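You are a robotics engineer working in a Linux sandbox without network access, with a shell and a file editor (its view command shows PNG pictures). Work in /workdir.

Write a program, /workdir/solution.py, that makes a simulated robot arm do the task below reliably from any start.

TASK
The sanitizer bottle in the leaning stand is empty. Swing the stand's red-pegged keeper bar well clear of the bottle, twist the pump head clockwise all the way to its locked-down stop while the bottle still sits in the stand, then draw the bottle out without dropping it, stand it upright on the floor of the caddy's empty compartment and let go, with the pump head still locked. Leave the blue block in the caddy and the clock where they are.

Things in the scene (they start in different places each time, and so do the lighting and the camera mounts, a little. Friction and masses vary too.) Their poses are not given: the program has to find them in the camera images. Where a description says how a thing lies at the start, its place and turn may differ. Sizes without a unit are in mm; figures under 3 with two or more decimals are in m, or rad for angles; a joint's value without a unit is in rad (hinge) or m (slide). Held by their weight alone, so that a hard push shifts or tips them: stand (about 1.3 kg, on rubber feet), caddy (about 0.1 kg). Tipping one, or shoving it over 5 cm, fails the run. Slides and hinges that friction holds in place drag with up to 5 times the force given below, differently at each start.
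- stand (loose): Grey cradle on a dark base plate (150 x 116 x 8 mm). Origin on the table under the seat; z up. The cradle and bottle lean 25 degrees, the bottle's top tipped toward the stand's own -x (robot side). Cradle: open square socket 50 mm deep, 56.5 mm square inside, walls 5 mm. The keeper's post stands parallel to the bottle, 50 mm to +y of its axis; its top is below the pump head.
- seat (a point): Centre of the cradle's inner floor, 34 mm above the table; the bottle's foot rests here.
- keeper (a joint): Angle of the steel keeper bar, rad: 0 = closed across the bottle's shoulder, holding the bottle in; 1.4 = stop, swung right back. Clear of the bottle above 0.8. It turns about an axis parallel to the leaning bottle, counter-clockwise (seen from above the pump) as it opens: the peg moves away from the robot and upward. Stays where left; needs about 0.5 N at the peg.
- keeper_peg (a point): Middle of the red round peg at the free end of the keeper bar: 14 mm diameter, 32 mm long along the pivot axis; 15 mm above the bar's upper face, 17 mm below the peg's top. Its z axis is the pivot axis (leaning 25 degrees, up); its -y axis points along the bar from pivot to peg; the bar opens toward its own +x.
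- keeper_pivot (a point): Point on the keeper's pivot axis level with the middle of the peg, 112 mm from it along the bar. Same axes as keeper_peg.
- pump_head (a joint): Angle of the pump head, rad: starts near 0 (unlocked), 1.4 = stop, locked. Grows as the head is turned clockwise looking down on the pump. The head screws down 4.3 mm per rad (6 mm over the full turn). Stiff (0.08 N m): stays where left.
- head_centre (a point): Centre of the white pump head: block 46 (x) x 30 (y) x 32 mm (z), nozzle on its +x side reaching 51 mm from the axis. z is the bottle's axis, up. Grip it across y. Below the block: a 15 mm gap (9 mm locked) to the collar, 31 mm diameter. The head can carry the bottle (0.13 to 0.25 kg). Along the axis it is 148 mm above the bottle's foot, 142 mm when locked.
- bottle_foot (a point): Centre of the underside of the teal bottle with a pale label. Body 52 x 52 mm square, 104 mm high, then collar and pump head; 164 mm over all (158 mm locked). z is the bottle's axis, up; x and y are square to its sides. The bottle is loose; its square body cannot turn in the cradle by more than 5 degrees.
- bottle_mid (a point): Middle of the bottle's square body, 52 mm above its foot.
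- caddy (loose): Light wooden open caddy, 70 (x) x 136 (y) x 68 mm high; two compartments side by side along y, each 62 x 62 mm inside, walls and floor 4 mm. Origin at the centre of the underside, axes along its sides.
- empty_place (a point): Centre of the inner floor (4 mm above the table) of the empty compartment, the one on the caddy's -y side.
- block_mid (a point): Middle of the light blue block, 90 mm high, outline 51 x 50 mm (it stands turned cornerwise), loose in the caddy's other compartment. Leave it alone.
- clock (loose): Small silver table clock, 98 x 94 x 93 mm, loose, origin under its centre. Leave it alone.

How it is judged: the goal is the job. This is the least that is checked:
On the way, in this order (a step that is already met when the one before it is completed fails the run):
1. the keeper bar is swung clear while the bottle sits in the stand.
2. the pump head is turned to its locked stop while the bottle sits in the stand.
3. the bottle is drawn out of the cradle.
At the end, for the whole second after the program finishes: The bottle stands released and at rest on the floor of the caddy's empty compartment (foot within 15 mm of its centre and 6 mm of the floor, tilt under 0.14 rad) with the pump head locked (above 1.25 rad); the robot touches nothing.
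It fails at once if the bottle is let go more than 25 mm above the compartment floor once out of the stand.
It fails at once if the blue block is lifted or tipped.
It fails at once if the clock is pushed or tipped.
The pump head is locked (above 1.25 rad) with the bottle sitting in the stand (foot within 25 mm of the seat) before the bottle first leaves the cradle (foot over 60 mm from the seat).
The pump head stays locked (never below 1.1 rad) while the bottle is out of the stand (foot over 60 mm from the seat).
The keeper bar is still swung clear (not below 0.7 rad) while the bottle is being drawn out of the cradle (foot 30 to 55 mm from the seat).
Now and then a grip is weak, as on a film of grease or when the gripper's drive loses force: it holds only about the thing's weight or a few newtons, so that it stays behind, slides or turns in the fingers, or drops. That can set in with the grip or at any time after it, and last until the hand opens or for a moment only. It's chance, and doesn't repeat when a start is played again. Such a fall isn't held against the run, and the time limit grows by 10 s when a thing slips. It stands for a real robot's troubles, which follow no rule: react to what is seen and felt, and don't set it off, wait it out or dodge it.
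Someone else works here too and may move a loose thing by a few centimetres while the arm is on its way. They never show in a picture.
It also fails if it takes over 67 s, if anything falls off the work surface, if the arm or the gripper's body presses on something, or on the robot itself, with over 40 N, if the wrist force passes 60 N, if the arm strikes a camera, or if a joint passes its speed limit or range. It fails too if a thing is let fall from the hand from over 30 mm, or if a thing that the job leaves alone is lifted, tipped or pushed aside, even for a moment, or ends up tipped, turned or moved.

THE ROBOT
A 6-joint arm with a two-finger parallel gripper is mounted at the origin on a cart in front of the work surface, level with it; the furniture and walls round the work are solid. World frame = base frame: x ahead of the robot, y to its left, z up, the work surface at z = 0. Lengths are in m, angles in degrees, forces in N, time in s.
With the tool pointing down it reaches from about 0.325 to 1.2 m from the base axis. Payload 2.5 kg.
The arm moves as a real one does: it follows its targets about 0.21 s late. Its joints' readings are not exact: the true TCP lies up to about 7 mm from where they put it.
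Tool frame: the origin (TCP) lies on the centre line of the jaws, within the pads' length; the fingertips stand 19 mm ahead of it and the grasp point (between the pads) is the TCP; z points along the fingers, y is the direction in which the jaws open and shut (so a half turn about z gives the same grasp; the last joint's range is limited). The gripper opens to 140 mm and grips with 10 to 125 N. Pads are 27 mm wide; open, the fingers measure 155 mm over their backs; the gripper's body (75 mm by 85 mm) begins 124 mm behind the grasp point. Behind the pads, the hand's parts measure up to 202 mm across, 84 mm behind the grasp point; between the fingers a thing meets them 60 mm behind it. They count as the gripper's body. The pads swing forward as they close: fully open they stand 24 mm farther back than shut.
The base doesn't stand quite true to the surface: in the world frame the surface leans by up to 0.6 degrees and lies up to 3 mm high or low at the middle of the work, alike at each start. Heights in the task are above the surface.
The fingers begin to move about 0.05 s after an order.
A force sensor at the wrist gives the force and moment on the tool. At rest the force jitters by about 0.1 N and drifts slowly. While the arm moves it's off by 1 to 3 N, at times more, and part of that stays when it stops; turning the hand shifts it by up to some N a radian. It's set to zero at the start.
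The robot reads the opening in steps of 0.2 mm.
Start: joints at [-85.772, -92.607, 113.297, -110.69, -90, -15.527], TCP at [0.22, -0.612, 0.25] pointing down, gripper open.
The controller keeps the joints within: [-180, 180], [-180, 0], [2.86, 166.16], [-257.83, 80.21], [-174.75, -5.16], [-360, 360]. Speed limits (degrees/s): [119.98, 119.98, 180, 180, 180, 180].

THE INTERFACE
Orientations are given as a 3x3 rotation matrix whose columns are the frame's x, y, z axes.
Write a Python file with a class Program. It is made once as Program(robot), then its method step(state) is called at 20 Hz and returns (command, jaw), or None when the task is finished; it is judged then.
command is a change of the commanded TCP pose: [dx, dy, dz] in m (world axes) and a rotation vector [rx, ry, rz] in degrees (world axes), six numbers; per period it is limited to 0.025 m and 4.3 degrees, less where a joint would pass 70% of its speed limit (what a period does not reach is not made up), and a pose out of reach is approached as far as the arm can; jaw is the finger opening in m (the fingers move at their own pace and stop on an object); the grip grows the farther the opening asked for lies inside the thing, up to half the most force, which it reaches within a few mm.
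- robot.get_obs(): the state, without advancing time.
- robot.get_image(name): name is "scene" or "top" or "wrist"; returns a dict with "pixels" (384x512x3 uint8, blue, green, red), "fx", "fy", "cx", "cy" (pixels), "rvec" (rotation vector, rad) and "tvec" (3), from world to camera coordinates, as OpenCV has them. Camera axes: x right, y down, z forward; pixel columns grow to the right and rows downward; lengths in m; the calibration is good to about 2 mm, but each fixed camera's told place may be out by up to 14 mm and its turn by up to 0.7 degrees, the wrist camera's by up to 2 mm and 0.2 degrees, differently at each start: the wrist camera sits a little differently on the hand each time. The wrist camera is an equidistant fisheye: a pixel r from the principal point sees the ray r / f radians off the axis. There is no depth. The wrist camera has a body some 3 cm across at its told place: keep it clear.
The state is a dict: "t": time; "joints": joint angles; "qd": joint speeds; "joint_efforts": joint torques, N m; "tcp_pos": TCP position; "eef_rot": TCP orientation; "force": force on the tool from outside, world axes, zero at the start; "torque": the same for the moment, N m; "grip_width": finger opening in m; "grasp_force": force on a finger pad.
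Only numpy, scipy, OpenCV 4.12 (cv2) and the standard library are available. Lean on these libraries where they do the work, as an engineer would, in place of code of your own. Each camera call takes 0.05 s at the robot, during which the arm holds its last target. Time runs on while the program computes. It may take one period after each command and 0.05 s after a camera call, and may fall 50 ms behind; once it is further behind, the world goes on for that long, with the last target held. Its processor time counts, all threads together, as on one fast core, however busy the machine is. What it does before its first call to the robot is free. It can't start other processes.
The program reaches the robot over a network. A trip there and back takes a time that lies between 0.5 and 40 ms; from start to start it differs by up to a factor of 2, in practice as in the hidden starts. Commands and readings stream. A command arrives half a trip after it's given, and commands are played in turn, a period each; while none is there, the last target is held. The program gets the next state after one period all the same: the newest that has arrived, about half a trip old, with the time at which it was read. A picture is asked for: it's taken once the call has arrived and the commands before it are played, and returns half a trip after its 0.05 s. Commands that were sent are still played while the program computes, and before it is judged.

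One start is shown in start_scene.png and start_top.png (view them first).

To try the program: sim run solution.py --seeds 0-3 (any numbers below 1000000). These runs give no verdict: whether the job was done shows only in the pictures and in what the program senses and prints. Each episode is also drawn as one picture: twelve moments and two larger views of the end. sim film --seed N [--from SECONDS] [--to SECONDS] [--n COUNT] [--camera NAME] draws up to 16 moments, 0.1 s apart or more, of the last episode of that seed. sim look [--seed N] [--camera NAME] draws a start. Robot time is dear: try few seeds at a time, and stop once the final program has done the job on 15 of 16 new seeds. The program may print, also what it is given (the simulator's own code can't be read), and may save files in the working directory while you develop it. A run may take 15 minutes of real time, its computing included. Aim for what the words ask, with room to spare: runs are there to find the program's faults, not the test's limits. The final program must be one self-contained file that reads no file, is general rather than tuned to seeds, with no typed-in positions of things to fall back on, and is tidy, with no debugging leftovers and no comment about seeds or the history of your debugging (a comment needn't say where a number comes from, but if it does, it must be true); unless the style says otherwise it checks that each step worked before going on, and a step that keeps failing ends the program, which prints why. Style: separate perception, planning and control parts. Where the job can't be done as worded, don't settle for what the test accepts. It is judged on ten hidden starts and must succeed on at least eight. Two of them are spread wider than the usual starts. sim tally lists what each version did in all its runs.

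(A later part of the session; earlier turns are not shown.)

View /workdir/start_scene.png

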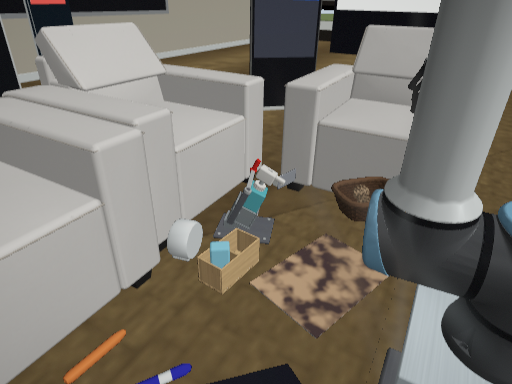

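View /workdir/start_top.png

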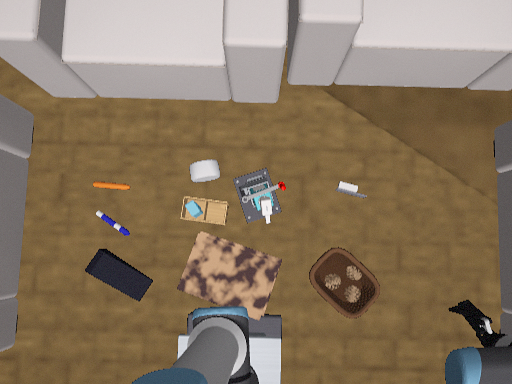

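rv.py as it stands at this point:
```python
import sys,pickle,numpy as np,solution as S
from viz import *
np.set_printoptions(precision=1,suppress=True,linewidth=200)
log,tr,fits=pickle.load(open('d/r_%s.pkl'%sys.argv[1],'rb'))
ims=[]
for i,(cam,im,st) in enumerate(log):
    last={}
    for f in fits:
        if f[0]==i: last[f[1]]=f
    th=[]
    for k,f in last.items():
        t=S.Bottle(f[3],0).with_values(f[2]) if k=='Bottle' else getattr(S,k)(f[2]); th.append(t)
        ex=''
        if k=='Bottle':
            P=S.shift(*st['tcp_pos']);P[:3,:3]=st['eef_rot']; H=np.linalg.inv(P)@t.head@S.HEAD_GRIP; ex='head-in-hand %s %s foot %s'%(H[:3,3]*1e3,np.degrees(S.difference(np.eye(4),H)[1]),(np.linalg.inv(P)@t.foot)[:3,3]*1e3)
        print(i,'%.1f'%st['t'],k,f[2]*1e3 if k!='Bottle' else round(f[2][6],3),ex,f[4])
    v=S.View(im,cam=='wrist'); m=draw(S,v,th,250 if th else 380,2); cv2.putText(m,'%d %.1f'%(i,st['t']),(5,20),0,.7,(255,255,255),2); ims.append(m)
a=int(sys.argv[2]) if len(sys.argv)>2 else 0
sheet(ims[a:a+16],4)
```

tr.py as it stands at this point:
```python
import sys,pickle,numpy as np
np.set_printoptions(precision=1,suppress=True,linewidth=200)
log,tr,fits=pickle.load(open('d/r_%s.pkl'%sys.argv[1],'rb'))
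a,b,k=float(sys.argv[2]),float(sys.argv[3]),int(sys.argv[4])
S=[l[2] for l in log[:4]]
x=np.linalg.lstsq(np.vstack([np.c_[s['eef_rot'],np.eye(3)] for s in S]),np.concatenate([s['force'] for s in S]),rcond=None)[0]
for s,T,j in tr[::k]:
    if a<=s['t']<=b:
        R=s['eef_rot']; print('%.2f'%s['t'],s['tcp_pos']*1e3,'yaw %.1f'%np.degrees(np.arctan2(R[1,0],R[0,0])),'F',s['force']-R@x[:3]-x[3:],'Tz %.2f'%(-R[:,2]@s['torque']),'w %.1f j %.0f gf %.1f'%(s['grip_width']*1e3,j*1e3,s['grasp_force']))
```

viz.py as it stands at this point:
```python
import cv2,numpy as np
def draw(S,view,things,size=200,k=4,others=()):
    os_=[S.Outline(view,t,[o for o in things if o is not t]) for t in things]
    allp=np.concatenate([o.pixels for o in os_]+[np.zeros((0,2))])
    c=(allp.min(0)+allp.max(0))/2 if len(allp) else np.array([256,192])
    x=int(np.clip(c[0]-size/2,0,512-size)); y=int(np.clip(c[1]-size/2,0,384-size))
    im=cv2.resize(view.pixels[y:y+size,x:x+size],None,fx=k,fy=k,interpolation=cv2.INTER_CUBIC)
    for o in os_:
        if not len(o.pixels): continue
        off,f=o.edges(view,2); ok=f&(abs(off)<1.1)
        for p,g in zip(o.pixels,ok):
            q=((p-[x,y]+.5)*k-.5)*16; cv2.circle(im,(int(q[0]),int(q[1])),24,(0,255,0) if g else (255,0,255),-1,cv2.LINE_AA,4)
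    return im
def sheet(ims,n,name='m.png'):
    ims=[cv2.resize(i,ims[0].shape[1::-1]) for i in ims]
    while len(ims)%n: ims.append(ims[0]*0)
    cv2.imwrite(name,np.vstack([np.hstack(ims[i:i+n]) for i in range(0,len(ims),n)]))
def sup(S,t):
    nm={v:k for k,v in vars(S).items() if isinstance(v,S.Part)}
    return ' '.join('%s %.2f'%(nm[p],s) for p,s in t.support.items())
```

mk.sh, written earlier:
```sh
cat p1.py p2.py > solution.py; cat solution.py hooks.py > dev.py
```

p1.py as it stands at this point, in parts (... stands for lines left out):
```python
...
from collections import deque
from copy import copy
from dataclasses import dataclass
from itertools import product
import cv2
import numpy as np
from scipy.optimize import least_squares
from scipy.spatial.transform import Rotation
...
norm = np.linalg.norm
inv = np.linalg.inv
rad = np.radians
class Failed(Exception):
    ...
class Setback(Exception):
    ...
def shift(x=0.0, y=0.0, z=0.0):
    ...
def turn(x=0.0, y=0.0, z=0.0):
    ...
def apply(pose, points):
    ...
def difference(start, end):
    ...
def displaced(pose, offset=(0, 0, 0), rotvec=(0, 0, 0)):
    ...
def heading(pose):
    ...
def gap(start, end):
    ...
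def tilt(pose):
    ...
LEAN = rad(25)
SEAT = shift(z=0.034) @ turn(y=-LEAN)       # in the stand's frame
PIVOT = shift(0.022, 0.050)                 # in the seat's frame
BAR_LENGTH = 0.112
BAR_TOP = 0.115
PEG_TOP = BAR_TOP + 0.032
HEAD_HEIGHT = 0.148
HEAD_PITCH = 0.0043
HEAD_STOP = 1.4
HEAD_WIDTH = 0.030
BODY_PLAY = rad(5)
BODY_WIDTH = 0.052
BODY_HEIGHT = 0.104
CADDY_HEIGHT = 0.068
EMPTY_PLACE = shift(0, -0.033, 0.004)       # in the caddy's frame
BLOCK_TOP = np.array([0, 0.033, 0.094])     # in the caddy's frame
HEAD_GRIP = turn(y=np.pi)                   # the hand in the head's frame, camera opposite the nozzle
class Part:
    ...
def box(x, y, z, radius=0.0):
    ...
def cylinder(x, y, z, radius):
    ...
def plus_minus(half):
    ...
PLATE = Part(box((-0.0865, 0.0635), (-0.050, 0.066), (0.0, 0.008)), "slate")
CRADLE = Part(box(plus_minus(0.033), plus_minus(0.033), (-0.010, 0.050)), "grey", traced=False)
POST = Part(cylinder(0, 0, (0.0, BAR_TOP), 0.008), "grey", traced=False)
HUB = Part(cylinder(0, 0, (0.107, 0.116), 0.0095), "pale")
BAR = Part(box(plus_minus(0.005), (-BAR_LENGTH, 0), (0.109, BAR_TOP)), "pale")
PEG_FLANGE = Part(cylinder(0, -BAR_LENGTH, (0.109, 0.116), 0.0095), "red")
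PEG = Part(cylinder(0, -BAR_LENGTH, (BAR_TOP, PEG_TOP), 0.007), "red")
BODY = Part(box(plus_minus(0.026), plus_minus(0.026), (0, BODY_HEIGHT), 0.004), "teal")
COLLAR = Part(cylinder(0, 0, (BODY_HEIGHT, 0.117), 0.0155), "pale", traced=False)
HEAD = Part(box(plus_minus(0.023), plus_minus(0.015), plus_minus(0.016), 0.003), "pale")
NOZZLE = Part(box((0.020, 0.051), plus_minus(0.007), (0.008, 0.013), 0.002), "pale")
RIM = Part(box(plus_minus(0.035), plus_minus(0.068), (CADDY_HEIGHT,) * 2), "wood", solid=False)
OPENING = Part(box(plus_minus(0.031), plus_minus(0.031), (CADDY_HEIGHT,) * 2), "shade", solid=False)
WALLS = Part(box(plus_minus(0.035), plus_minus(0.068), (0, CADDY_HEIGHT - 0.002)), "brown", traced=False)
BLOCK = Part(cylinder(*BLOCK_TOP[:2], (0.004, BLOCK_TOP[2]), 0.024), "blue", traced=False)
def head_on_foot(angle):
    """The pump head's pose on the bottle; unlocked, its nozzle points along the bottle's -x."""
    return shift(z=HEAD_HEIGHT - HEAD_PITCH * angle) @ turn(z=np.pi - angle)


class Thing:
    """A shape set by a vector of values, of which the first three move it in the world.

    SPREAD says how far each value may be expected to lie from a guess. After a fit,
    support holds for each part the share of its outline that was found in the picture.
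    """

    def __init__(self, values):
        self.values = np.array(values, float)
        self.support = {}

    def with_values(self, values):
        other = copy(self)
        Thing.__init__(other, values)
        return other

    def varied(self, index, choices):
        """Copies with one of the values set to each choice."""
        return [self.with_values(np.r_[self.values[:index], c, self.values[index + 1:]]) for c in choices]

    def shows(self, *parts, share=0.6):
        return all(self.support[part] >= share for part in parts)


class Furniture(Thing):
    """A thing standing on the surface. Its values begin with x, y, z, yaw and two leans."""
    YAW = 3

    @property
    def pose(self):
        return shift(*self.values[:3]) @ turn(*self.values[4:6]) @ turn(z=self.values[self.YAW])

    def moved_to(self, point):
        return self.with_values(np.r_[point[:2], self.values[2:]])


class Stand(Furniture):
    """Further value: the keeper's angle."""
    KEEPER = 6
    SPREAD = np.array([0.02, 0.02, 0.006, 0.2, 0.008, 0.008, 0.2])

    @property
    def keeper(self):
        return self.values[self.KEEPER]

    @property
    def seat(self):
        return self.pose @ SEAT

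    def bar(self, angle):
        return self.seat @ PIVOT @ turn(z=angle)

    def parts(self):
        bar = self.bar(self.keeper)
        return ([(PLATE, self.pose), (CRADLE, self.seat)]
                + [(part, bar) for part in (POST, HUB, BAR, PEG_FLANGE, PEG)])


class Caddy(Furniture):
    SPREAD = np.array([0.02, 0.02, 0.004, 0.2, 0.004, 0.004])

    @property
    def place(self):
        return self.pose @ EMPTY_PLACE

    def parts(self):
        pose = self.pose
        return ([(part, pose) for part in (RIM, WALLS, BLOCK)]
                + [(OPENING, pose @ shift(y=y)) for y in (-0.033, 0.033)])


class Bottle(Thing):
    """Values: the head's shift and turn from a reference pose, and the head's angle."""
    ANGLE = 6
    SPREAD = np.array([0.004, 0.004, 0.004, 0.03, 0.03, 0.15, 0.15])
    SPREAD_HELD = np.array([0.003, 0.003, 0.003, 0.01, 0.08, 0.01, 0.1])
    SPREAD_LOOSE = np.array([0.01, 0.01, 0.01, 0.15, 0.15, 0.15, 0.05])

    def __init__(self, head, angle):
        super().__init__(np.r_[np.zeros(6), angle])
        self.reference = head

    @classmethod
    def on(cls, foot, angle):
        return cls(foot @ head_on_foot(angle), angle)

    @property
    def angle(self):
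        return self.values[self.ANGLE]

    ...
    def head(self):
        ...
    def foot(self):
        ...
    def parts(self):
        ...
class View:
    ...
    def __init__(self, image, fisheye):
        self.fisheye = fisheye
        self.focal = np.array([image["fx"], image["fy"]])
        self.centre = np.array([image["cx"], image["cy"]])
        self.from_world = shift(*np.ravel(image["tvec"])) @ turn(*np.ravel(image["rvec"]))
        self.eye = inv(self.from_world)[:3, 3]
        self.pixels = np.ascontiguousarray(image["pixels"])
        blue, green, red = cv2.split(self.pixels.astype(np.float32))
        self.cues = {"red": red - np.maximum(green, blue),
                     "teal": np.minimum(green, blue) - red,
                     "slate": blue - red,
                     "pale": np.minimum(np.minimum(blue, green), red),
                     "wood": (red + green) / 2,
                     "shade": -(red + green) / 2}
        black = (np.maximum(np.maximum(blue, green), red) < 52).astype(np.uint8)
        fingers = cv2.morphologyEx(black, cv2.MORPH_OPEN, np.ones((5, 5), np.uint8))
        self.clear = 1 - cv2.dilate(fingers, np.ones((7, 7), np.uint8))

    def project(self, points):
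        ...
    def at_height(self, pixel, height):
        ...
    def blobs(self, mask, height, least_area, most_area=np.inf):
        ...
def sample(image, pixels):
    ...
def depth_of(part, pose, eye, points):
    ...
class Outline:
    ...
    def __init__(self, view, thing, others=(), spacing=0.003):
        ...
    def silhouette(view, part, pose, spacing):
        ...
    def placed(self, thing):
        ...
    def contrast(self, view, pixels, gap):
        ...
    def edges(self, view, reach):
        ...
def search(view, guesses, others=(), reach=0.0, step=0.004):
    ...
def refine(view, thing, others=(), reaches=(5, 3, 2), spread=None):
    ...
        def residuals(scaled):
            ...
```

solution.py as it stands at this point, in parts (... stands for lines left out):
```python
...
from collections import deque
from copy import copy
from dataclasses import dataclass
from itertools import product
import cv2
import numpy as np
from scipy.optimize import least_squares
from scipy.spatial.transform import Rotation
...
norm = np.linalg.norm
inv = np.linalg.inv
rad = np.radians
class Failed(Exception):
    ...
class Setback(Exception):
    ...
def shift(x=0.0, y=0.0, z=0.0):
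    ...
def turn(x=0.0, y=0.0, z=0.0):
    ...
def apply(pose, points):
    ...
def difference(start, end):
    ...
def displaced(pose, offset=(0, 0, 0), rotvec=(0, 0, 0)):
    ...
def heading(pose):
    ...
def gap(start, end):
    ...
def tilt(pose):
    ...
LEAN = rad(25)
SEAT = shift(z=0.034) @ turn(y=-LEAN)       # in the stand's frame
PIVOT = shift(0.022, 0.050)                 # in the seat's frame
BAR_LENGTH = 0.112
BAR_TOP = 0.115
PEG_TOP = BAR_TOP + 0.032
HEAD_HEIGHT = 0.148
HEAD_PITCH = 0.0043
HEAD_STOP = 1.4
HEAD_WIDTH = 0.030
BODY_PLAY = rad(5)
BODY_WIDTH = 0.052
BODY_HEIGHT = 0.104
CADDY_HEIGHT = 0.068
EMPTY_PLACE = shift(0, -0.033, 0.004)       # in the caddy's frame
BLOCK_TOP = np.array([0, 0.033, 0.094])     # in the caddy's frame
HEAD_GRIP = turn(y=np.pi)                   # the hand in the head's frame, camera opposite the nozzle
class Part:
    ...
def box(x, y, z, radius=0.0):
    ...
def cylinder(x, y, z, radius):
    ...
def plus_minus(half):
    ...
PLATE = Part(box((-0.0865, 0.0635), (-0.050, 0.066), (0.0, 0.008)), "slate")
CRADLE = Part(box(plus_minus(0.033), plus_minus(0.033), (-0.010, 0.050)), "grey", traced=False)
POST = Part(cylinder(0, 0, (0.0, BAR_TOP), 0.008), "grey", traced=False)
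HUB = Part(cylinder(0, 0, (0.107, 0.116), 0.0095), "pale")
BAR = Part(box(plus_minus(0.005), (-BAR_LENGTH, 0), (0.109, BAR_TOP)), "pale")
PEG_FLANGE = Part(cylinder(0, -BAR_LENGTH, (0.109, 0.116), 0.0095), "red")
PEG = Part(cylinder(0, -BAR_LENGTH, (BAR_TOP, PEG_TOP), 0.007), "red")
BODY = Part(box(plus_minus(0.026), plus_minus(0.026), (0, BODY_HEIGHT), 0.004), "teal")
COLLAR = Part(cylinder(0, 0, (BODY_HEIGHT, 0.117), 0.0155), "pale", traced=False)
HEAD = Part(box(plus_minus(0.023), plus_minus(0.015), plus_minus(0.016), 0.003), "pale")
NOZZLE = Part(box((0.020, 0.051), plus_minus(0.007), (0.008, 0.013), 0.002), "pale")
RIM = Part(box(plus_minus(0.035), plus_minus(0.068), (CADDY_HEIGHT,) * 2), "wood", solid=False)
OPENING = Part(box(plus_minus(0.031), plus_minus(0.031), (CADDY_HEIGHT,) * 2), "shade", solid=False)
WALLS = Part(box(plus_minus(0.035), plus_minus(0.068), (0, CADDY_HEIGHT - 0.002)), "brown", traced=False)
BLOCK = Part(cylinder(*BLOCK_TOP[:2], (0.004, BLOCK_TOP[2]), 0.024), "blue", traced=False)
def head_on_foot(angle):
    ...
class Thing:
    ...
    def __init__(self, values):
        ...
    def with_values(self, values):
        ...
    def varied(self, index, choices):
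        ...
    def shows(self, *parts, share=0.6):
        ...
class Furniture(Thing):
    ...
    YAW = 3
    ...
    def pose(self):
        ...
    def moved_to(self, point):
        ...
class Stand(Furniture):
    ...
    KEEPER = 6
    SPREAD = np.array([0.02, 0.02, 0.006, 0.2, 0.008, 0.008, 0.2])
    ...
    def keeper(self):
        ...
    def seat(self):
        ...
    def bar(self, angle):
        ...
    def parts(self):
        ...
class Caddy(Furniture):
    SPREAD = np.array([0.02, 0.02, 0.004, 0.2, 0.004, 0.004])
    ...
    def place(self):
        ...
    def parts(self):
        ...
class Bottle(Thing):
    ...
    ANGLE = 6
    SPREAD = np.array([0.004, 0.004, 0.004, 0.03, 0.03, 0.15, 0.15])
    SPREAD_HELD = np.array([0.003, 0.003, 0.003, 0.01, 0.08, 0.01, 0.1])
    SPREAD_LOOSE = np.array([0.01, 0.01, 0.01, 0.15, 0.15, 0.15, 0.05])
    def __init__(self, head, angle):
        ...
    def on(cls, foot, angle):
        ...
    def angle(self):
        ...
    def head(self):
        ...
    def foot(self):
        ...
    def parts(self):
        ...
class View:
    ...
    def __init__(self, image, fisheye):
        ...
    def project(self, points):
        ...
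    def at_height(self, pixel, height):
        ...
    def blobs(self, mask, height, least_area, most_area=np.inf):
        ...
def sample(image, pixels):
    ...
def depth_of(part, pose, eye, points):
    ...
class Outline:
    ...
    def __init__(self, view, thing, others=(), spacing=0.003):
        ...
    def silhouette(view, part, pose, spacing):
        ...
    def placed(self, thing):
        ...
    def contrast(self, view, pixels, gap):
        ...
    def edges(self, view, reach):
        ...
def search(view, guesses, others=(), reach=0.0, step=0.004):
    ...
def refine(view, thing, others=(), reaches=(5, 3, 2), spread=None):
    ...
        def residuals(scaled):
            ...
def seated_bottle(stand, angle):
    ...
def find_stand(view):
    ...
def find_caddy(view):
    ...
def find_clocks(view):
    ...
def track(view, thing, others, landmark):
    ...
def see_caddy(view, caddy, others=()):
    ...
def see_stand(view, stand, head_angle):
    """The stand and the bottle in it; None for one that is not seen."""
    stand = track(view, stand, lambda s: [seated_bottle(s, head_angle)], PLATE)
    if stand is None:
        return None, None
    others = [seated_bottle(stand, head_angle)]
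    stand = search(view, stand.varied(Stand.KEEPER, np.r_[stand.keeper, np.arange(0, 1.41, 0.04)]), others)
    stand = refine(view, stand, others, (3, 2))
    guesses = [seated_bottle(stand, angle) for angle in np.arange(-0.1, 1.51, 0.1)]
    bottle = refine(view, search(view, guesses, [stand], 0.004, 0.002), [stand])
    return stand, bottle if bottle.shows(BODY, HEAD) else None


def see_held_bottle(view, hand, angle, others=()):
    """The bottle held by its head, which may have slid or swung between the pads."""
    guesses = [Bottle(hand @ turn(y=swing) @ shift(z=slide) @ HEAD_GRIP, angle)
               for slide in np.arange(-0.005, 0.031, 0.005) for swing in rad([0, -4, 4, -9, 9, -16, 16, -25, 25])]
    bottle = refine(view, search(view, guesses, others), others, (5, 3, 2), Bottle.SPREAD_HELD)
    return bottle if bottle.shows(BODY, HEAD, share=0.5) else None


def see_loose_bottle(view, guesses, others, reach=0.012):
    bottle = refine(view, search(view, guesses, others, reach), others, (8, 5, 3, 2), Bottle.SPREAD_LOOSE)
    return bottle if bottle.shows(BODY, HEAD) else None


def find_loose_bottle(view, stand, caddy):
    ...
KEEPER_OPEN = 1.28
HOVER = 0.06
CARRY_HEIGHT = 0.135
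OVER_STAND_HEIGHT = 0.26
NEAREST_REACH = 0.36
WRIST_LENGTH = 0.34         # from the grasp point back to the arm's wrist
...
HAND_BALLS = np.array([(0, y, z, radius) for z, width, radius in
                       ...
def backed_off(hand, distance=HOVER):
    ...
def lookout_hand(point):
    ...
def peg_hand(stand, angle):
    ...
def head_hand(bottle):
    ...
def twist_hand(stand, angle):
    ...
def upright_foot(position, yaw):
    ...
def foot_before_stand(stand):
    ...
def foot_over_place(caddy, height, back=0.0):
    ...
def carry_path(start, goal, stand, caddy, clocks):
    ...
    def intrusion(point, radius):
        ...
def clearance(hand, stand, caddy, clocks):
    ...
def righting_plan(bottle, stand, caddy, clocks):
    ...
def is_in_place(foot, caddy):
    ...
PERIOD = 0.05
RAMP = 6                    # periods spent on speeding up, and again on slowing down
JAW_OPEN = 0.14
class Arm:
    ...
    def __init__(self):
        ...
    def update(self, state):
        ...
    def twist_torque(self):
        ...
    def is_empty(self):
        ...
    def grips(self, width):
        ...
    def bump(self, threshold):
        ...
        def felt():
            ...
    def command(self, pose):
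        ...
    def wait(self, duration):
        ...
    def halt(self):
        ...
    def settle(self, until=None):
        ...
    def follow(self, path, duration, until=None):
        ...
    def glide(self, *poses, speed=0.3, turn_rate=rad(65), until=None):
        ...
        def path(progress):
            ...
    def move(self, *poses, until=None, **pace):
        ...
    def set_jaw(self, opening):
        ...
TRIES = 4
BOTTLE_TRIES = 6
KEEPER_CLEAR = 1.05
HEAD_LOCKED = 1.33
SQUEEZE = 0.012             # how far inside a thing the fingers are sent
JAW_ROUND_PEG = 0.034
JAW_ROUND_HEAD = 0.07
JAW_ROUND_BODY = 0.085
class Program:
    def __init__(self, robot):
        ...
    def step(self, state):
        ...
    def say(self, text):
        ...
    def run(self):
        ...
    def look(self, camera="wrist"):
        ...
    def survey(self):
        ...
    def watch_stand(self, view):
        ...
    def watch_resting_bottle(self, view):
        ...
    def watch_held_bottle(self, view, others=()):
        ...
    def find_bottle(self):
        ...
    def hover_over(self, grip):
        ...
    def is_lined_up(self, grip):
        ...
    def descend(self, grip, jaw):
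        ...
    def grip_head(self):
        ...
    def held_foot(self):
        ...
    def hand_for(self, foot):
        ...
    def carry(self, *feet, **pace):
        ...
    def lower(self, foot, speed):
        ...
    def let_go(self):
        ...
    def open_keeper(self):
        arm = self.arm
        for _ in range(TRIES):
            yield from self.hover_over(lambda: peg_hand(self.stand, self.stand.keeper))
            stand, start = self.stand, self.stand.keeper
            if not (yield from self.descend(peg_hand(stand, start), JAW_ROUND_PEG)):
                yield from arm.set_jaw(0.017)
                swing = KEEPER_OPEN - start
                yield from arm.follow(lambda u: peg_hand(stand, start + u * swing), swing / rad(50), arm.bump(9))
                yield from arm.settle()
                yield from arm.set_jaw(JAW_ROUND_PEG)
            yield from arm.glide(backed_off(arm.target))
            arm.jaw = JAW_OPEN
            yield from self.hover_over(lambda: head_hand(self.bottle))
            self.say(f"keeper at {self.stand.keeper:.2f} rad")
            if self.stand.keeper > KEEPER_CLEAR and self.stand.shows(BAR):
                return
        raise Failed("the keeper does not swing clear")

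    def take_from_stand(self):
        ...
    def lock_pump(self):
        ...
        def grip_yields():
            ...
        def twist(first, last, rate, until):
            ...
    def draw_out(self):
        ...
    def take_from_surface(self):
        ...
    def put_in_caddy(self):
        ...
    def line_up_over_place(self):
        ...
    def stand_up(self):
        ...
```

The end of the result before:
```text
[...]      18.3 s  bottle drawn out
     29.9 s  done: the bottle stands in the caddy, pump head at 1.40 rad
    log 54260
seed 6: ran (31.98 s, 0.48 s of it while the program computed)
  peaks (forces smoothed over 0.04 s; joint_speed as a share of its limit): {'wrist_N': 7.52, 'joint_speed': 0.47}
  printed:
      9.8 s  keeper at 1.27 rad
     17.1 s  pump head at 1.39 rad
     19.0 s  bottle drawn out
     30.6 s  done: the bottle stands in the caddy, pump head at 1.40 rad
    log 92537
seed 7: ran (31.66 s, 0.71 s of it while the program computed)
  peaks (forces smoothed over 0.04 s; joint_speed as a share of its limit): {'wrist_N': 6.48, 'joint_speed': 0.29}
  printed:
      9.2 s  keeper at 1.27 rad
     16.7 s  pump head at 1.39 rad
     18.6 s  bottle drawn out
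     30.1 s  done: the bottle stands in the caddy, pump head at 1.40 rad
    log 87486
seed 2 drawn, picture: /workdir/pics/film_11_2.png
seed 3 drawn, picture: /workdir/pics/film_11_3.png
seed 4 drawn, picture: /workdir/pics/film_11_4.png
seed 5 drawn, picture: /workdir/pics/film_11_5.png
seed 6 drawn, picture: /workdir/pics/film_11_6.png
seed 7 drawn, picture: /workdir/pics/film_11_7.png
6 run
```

```bash
cd /workdir; python3 rv.py 45189 | head -14; python3 tr.py 45189 12 19 4
```

View /workdir/m.png

```text
0 0.0 Stand [ 536.4  195.3   -1.1 -181.6   -2.5    4.1   41.2]  {'PLATE': 1.0, 'HUB': 1.0, 'BAR': 1.0, 'PEG_FLANGE': 1.0, 'PEG': 1.0}
0 0.0 Caddy [ 552.2 -263.7    7.5 -313.2   -0.7   -0.5]  {'RIM': 1.0, 'OPENING': 0.61}
1 3.8 Stand [ 528.1  197.4   -0.  -176.2    8.1    7.1   39.1]  {'PLATE': 0.98, 'HUB': 0.92, 'BAR': 1.0, 'PEG_FLANGE': 1.0, 'PEG': 0.75}
1 3.8 Bottle 0.105 head-in-hand [-66.3  36.2  56.3] [  0.5   2.7 -82. ] foot [-62.3  31.1 203.7] {'BODY': 1.0, 'HEAD': 0.74, 'NOZZLE': 0.65}
2 10.4 Stand [ 525.7  195.3   -1.1 -178.8   -2.5   10.8 1274. ]  {'PLATE': 1.0, 'HUB': 1.0, 'BAR': 1.0, 'PEG_FLANGE': 0.62, 'PEG': 0.88}
2 10.4 Bottle 0.087 head-in-hand [-1.4  5.5 57.9] [ 1.5 -0.1 -0.8] foot [ -1.6   1.6 205.4] {'BODY': 1.0, 'HEAD': 0.97, 'NOZZLE': 0.95}
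3 12.2 Stand [ 526.1  195.1   -0.3 -179.5   -0.6    9.8 1279. ]  {'PLATE': 0.99, 'HUB': 1.0, 'BAR': 1.0, 'PEG_FLANGE': 0.25, 'PEG': 0.6}
3 12.2 Bottle 0.087 head-in-hand [ 0.9  0.  -0.7] [-0.   0.1  0.2] foot [  1.1   0.1 146.9] {'BODY': 1.0, 'HEAD': 0.97, 'NOZZLE': 1.0}
4 18.4 Bottle 1.396 head-in-hand [-0.1 -0.1  0.3] [0.1 0.9 0. ] foot [  2.   -0.4 142.3] {'BODY': 1.0, 'HEAD': 0.42, 'NOZZLE': 1.0}
5 20.3 Stand [ 527.4  196.4   -1.1 -177.    -4.1   16.7 1274.7]  {'PLATE': 0.99, 'HUB': 1.0, 'BAR': 0.55, 'PEG_FLANGE': 0.75, 'PEG': 0.85}
5 20.3 Bottle 1.396 head-in-hand [-3.5  2.  63.6] [ 0.5  1.8 -0.2] foot [  0.9   0.8 205.5] {'BODY': 1.0, 'HEAD': 0.83, 'NOZZLE': 1.0}
6 22.2 Stand [ 527.5  195.6   -0.4 -177.9   -1.8   15.  1275.4]  {'PLATE': 0.99, 'HUB': 0.89, 'BAR': 0.54, 'PEG_FLANGE': 0.75, 'PEG': 1.0}
6 22.2 Bottle 1.403 head-in-hand [ 0.6 -0.5 -0.5] [0.  0.2 0.4] foot [  1.2  -0.5 141.4] {'BODY': 1.0, 'HEAD': 0.82, 'NOZZLE': 1.0}
7 23.6 Bottle 1.39 head-in-hand [ 0.3 -0.2  0.1] [0.1 0.9 0. ] foot [  2.5  -0.4 142.1] {'BODY': 1.0, 'HEAD': 0.42, 'NOZZLE': 1.0}
12.02 [460.3 207.  166.1] yaw -15.7 F [-0.1 -0.  -0.4] Tz -0.04 w 70.1 j 70 gf 0.0
12.22 [461.6 206.8 163.6] yaw -15.7 F [ 0. -0.  0.] Tz -0.04 w 70.1 j 70 gf 0.0
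12.57 [461.8 206.8 163.3] yaw -15.7 F [-0.   0.  -0.1] Tz -0.03 w 70.1 j 70 gf 0.0
12.78 [461.9 206.7 164. ] yaw -15.8 F [-0.1  0.2 -0.1] Tz -0.03 w 70.1 j 70 gf 0.0
12.97 [462.  206.6 164.5] yaw -15.8 F [-0.3 -0.  -0. ] Tz -0.03 w 53.9 j 18 gf 0.0
13.18 [462.2 206.6 164.9] yaw -15.8 F [-4.7 -0.5  5.5] Tz -0.04 w 28.5 j 18 gf 61.0
13.38 [462.2 206.6 164.9] yaw -15.9 F [-4.4 -0.3  5. ] Tz -0.02 w 28.5 j 18 gf 61.0
13.57 [462.4 206.6 165.3] yaw -15.8 F [-0.  -0.1 -2.1] Tz -0.02 w 28.5 j 18 gf 61.0
13.78 [464.3 206.5 168. ] yaw -15.7 F [ 1.  -0.  -1.7] Tz -0.02 w 28.5 j 18 gf 61.0
13.97 [465.4 206.4 169.5] yaw -16.4 F [ 0.9 -0.4 -1.7] Tz 0.01 w 28.5 j 18 gf 61.0
14.18 [465.8 206.4 169.7] yaw -20.9 F [ 1.9 -1.  -0.9] Tz 0.07 w 28.5 j 18 gf 61.1
14.38 [466.1 206.3 169.2] yaw -29.2 F [ 1.9 -1.2 -0.8] Tz 0.07 w 28.5 j 18 gf 61.2
14.57 [466.3 206.3 168.7] yaw -38.4 F [ 1.3 -0.6 -0.3] Tz 0.07 w 28.5 j 18 gf 61.2
14.78 [466.6 206.2 168.1] yaw -47.6 F [ 1.4 -0.5  0. ] Tz 0.08 w 28.5 j 18 gf 61.2
14.97 [466.9 206.2 167.5] yaw -56.6 F [ 1.4 -1.  -0.2] Tz 0.06 w 28.5 j 18 gf 61.2
15.18 [467.2 206.1 166.9] yaw -65.4 F [ 1.7 -0.  -0.3] Tz 0.08 w 28.5 j 18 gf 61.2
15.38 [467.5 206.1 166.3] yaw -73.9 F [1.9 0.1 0.1] Tz 0.08 w 28.5 j 18 gf 61.2
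15.57 [467.8 206.  165.7] yaw -82.1 F [ 1.9 -0.3  0.2] Tz 0.08 w 28.5 j 18 gf 61.2
15.78 [467.9 206.  165.2] yaw -88.4 F [ 2.2 -0.4  0.1] Tz 0.08 w 28.5 j 18 gf 61.2
15.97 [468.  206.  165.1] yaw -90.8 F [ 2.1 -0.6  0.1] Tz 0.07 w 28.5 j 18 gf 61.2
16.18 [468.1 206.  165.1] yaw -91.3 F [ 1.9 -0.5  0.3] Tz 0.08 w 28.5 j 18 gf 61.2
16.38 [468.1 206.  165. ] yaw -91.4 F [ 2.2 -0.7 -0.1] Tz 0.08 w 28.5 j 18 gf 61.2
16.57 [468.1 206.  165. ] yaw -92.0 F [ 2.1 -0.6  0.4] Tz 0.06 w 28.5 j 18 gf 61.3
16.77 [468.1 206.  164.9] yaw -93.1 F [ 1.9 -0.7  0.1] Tz 0.08 w 28.5 j 18 gf 61.3
16.98 [468.2 206.  164.8] yaw -94.4 F [ 2.1 -0.8  0.2] Tz 0.08 w 28.5 j 18 gf 61.3
17.18 [468.2 205.9 164.7] yaw -95.6 F [ 2.  -0.7  0.2] Tz 0.14 w 28.5 j 18 gf 61.3
17.38 [468.3 206.  164.7] yaw -96.8 F [ 3.6  0.5 -0.4] Tz 0.46 w 28.5 j 18 gf 61.2
17.57 [468.3 206.  164.8] yaw -96.5 F [ 3.4  0.5 -2.1] Tz 0.26 w 28.5 j 18 gf 61.1
17.77 [468.3 206.  164.8] yaw -96.3 F [ 3.2  0.3 -2.2] Tz 0.20 w 28.5 j 18 gf 61.1
17.98 [468.3 205.9 164.8] yaw -95.3 F [ 1.7 -0.9 -0.8] Tz 0.04 w 28.5 j 18 gf 61.3
18.18 [467.9 206.  164.7] yaw -92.7 F [ 1.3 -0.1 -1.3] Tz 0.00 w 28.5 j 18 gf 61.3
18.38 [467.8 206.  164.7] yaw -91.6 F [ 0.8  0.2 -1.4] Tz -0.01 w 28.5 j 18 gf 61.3
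18.66 [467.8 206.  164.7] yaw -91.4 F [0.1 0.2 0.3] Tz -0.02 w 44.5 j 70 gf 0.0
18.86 [467.8 206.  164.8] yaw -91.4 F [0.1 0.1 0.3] Tz -0.02 w 69.9 j 70 gf 0.0
```

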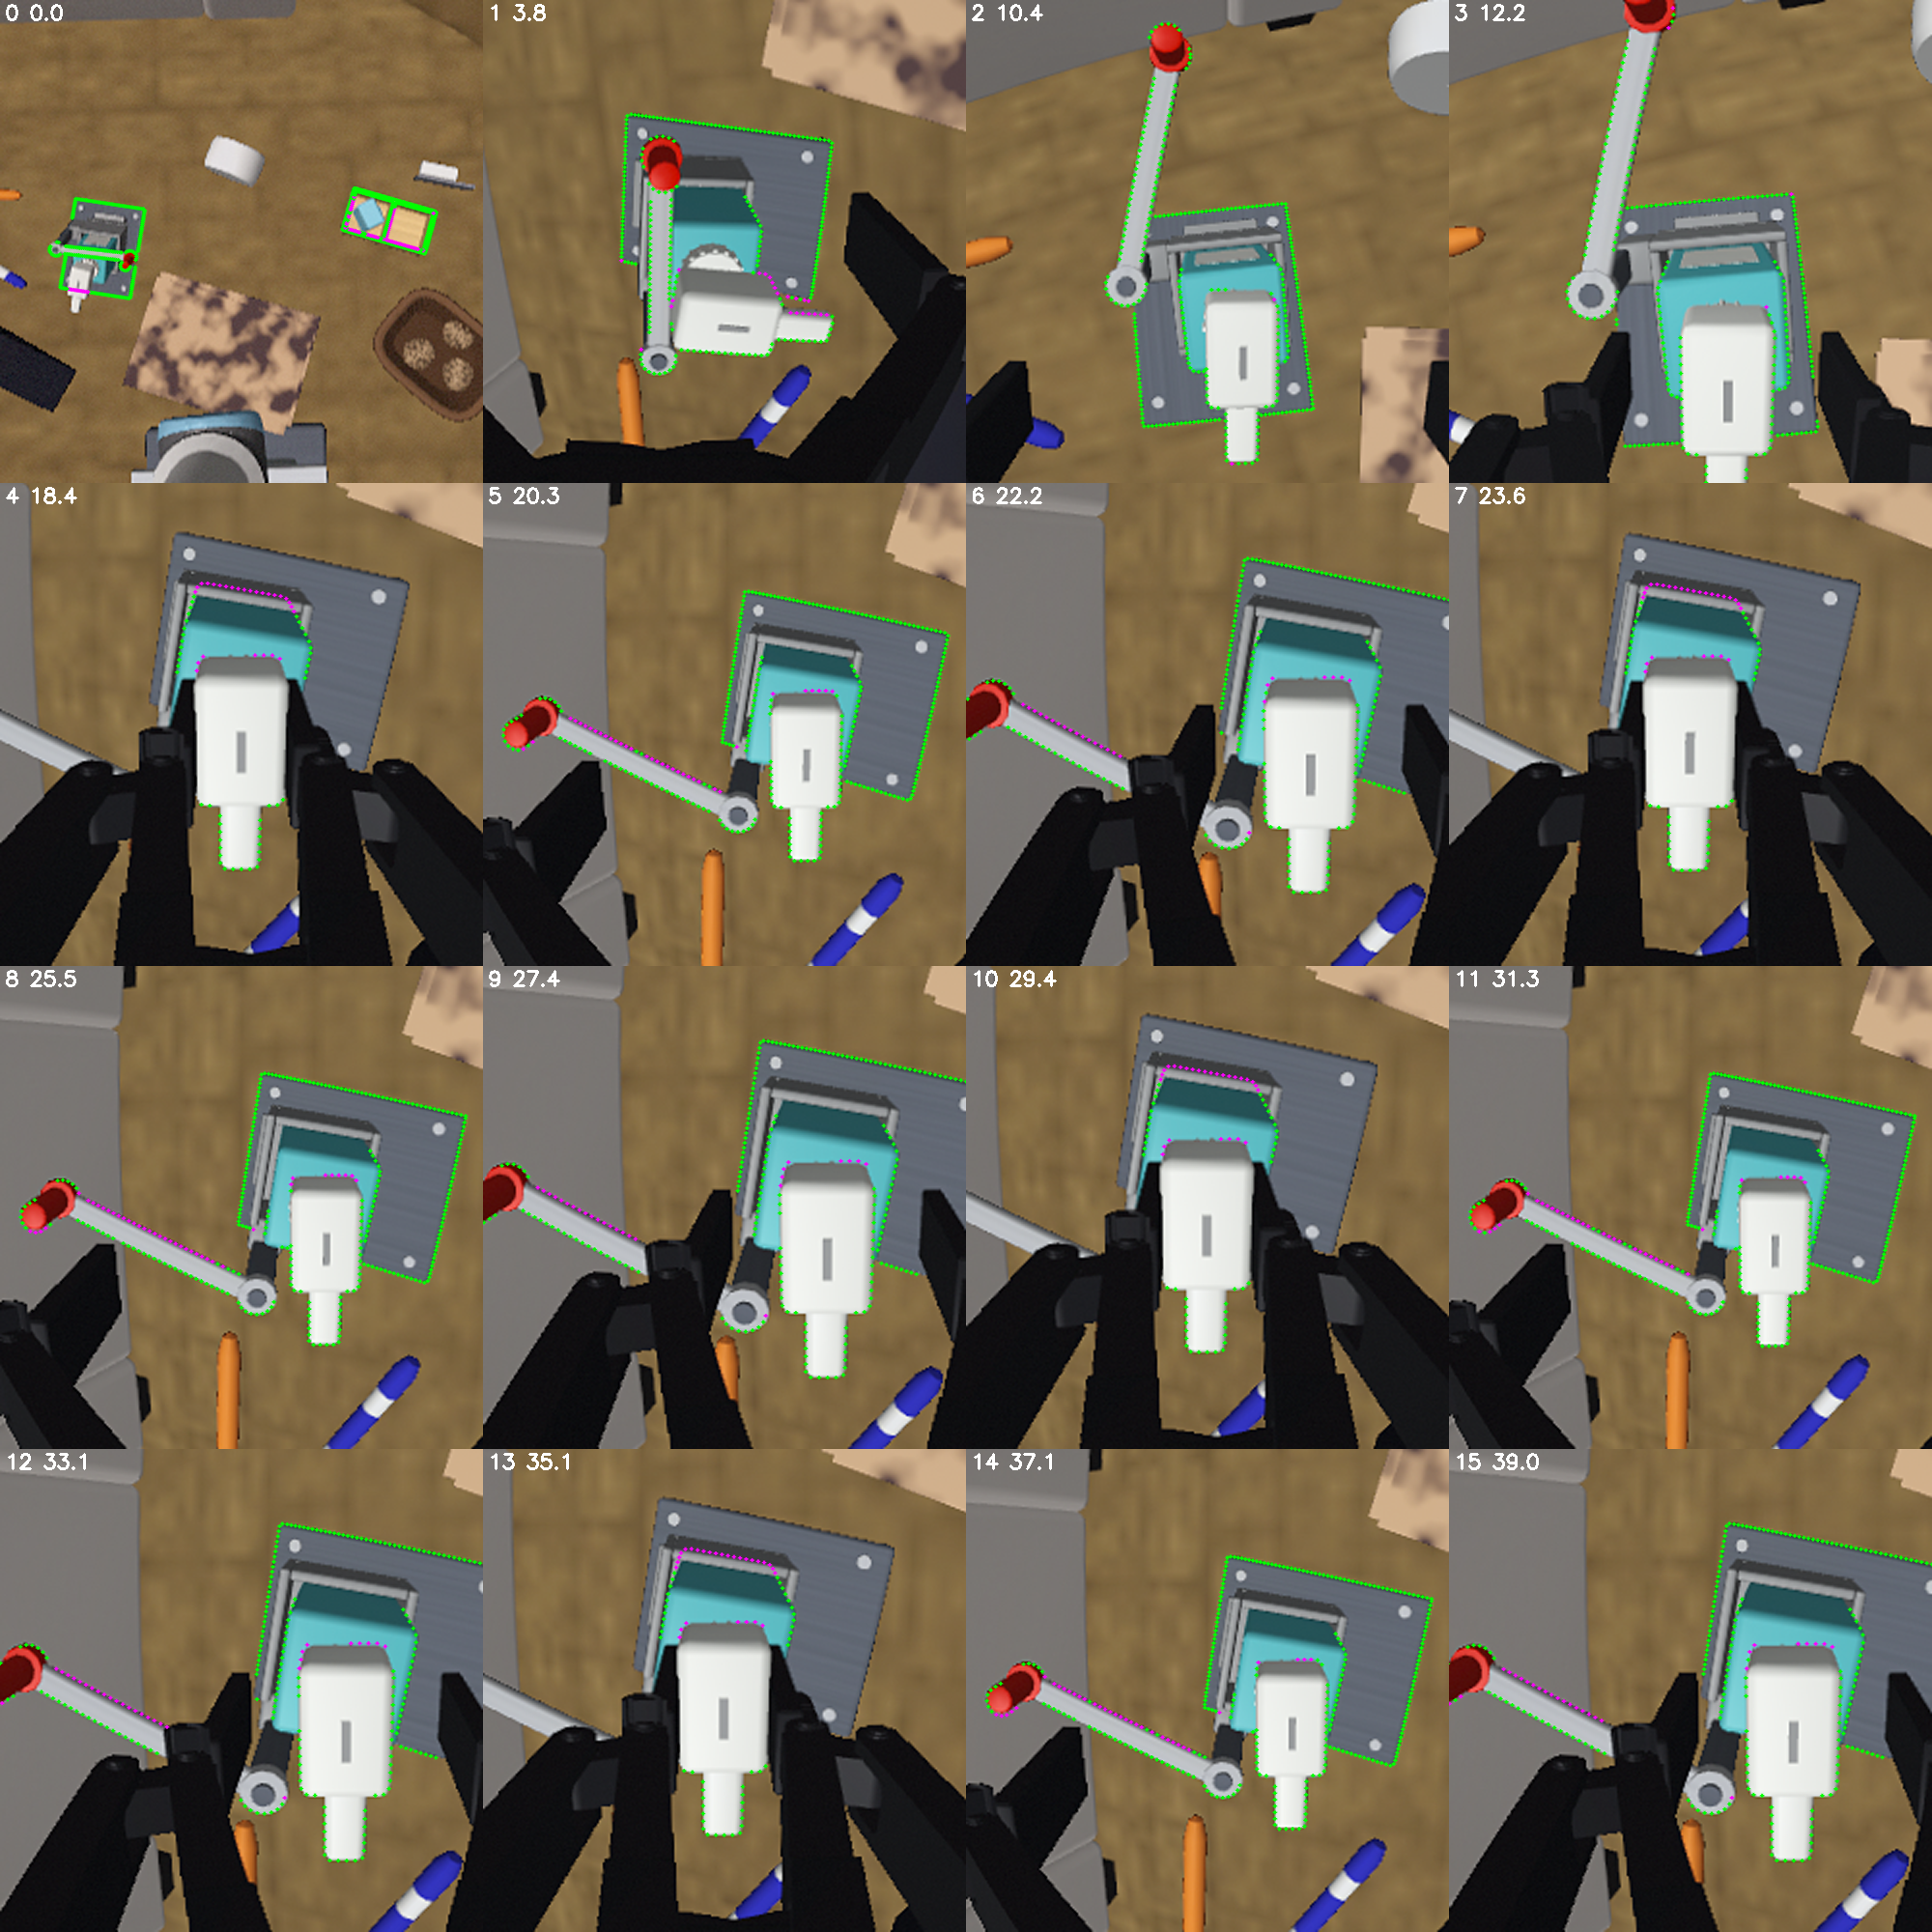

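```bash
cd /workdir; python3 - <<'E'
def edit(f,*prs):
    s=open(f).read()
    for a,b in prs:
        assert s.count(a)==1,a
        s=s.replace(a,b)
    open(f,'w').write(s)
edit('p1.py',('''        self.cues = {"red": red - np.maximum(green, blue),
                     "teal": np.minimum(green, blue) - red,
                     "slate": blue - red,
                     "pale": np.minimum(np.minimum(blue, green), red),''','''        teal = np.minimum(green, blue) - red
        self.cues = {"red": red - np.maximum(green, blue),
                     "teal": teal,
                     "slate": blue - red,
                     "pale": np.minimum(np.minimum(blue, green), red) - 0.6 * np.maximum(teal, 0),'''),
("        return all(self.support[part] >= share for part in parts)","        return np.mean([self.support[part] for part in parts]) >= share"),
('''    @property
    def angle(self):''','''    def is_seen(self):
        return self.shows(BODY) and self.shows(HEAD, NOZZLE, share=0.45)

    @property
    def angle(self):'''))
s=open('p2.py').read()
s=s.replace("bottle.shows(BODY, HEAD, share=0.5)","bottle.is_seen()").replace("bottle.shows(BODY, HEAD)","bottle.is_seen()").replace("self.stand.shows(BAR)","self.stand.shows(BAR, PEG, share=0.4)")
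open('p2.py','w').write(s)
E
cat > replay.py <<'E'
import solution as S,pickle,glob,numpy as np,sys
from viz import *
np.set_printoptions(precision=1,suppress=True,linewidth=200)
for f in sorted(glob.glob('d/r_*.pkl')):
    log,tr,fits=pickle.load(open(f,'rb')); print(f)
    stand=[S.Stand(x[2]) for x in fits if x[1]=='Stand' and x[0]==3][-1]
    for i,(cam,im,st) in enumerate(log[:10]):
        if cam=='wrist' and st['grasp_force']>30:
            P=S.shift(*st['tcp_pos']);P[:3,:3]=st['eef_rot']
            b=S.see_held_bottle(S.View(im,True),P,1.4,[stand])
            print('  ',i,b and ((np.linalg.inv(P)@b.foot)[:3,3]*1e3,round(float(b.angle),3),sup(S,b)))
E
sh mk.sh; OMP_NUM_THREADS=1 python3 replay.py
cat > inj.py <<'E'

_P2=Program
class Program(_P2):
    """dev only: loosen the jaw at a chosen moment, and spoil the first estimates"""
    t0=None; done=False
    def say(s,text):
        super().say(text)
        if s.t0 is None and text.startswith(TRIG): s.t0=s.arm.state['t']+DELAY
    def survey(s):
        super().survey()
        if SPOIL:
            s.caddy=s.caddy.with_values(s.caddy.values+[.035,-.03,0,.15,0,0]); s.stand=s.stand.with_values(s.stand.values+[.02,.035,0,-.15,0,0,0])
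    def step(s,state):
        c=super().step(state)
        if c is not None and s.t0 is not None and s.t0<=state['t']<s.t0+DUR: return c[0],JAW
        return c
E
(cat dev.py; echo "TRIG='bottle drawn';DELAY=1.5;DUR=.4;JAW=.034;SPOIL=True"; cat inj.py) > dev_inj.py; sim run dev_inj.py --seeds 2,4
```

```text
d/r_45189.pkl
   4 (array([  2. ,  -0.4, 143.1]), 1.398, 'BODY 1.00 HEAD 1.00 NOZZLE 1.00')
   7 (array([  3. ,  -0.3, 142.7]), 1.392, 'BODY 1.00 HEAD 1.00 NOZZLE 1.00')
d/r_48315.pkl
   5 (array([  3.4,  -0.8, 142. ]), 1.378, 'BODY 0.62 HEAD 1.00 NOZZLE 1.00')
   6 (array([  2.2,  -0.8, 141.9]), 1.376, 'BODY 0.64 HEAD 1.00 NOZZLE 1.00')
   7 (array([ -1.5,  -0.9, 141.7]), 1.396, 'BODY 0.71 HEAD 1.00 NOZZLE 1.00')
   8 (array([ -1.5,  -0.8, 141.7]), 1.398, 'BODY 0.71 HEAD 1.00 NOZZLE 1.00')
   9 (array([ -1.6,  -0.7, 141.8]), 1.396, 'BODY 0.72 HEAD 1.00 NOZZLE 1.00')
d/r_50003.pkl
   5 None
   6 None
   7 None
   8 None
   9 None
d/r_50927.pkl
   4 (array([  2.1,  -0.3, 143.4]), 1.395, 'BODY 1.00 HEAD 1.00 NOZZLE 1.00')
   5 (array([ -2.2,  -0.1, 142.1]), 1.413, 'BODY 0.98 HEAD 0.92 NOZZLE 0.89')
   6 (array([ -2.2,  -0.1, 141.7]), 1.417, 'BODY 1.00 HEAD 0.83 NOZZLE 0.72')
   7 (array([ -2.2,  -0. , 141.7]), 1.416, 'BODY 1.00 HEAD 0.83 NOZZLE 0.72')
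d/r_54260.pkl
   4 (array([  2.9,  -0.5, 142.3]), 1.388, 'BODY 1.00 HEAD 0.88 NOZZLE 1.00')
   5 (array([  1.3,  -0.2, 142.6]), 1.4, 'BODY 1.00 HEAD 1.00 NOZZLE 1.00')
   6 (array([ -2.1,  -0.4, 139.7]), 1.413, 'BODY 0.91 HEAD 0.48 NOZZLE 1.00')
   7 (array([ -2.2,  -0.3, 139.8]), 1.412, 'BODY 0.93 HEAD 0.48 NOZZLE 1.00')
   8 (array([ -2.2,  -0.2, 139.8]), 1.413, 'BODY 0.93 HEAD 0.48 NOZZLE 1.00')
   9 (array([ -4.2,  -0.2, 139. ]), 1.413, 'BODY 0.95 HEAD 0.00 NOZZLE 1.00')
d/r_65603.pkl
   4 (array([  2.3,  -0.1, 142.5]), 1.402, 'BODY 1.00 HEAD 1.00 NOZZLE 1.00')
   5 (array([  1.1,  -0.1, 142.8]), 1.397, 'BODY 1.00 HEAD 1.00 NOZZLE 1.00')
   6 (array([ -2.2,  -0.3, 140.4]), 1.414, 'BODY 0.95 HEAD 0.46 NOZZLE 0.78')
   7 None
   8 None
   9 None
d/r_87486.pkl
   4 (array([  2.5,  -0.8, 141.6]), 1.388, 'BODY 1.00 HEAD 1.00 NOZZLE 1.00')
   5 (array([  1. ,  -0.3, 141.6]), 1.399, 'BODY 1.00 HEAD 1.00 NOZZLE 1.00')
   6 (array([ -1.9,  -0.5, 140.9]), 1.405, 'BODY 0.93 HEAD 0.91 NOZZLE 0.89')
   7 (array([ -2.2,  -0.3, 141. ]), 1.411, 'BODY 0.91 HEAD 0.91 NOZZLE 0.89')
   8 (array([ -2.1,  -0.3, 140. ]), 1.411, 'BODY 1.00 HEAD 0.82 NOZZLE 0.67')
   9 None
d/r_92537.pkl
   4 (array([  3.7,  -0.1, 142.5]), 1.39, 'BODY 1.00 HEAD 1.00 NOZZLE 1.00')
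   5 (array([  1.6,  -0.2, 142.6]), 1.394, 'BODY 1.00 HEAD 1.00 NOZZLE 1.00')
   6 (array([ -1.2,   0.1, 141. ]), 1.409, 'BODY 0.98 HEAD 1.00 NOZZLE 0.94')
   7 (array([ -1.4,   0.1, 141.4]), 1.41, 'BODY 0.95 HEAD 1.00 NOZZLE 0.94')
   8 (array([ -1.4,   0.2, 140.9]), 1.413, 'BODY 0.98 HEAD 1.00 NOZZLE 0.78')
   9 (array([ -4.4,  -1.7, 141.8]), 1.395, 'BODY 0.78 HEAD 1.00 NOZZLE 0.67')
seed 2: ran (28.67 s, 1.23 s of it while the program computed)
  peaks (forces smoothed over 0.04 s; joint_speed as a share of its limit): {'wrist_N': 7.41, 'joint_speed': 0.53}
  printed:
     12.0 s  keeper at 1.28 rad
     20.0 s  pump head at 1.40 rad
     21.9 s  bottle drawn out
     24.7 s  the bottle has slipped out of the fingers
     26.5 s  the bottle lies on its side
     27.3 s  giving up: there is no room for the hand round the fallen bottle
    log 45189
seed 4: ran (55.53 s, 1.56 s of it while the program computed)
  peaks (forces smoothed over 0.04 s; joint_speed as a share of its limit): {'wrist_N': 30.47, 'joint_speed': 0.54}
  printed:
     11.7 s  keeper at 1.26 rad
     19.0 s  pump head at 1.38 rad
     20.9 s  bottle drawn out
     23.7 s  the bottle has slipped out of the fingers
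     25.5 s  the bottle lies on its side
     54.2 s  done: the bottle stands in the caddy, pump head at 1.37 rad
    log 48315
seed 2 drawn, picture: /workdir/pics/film_13_2.png
seed 4 drawn, picture: /workdir/pics/film_13_4.png
2 run
```

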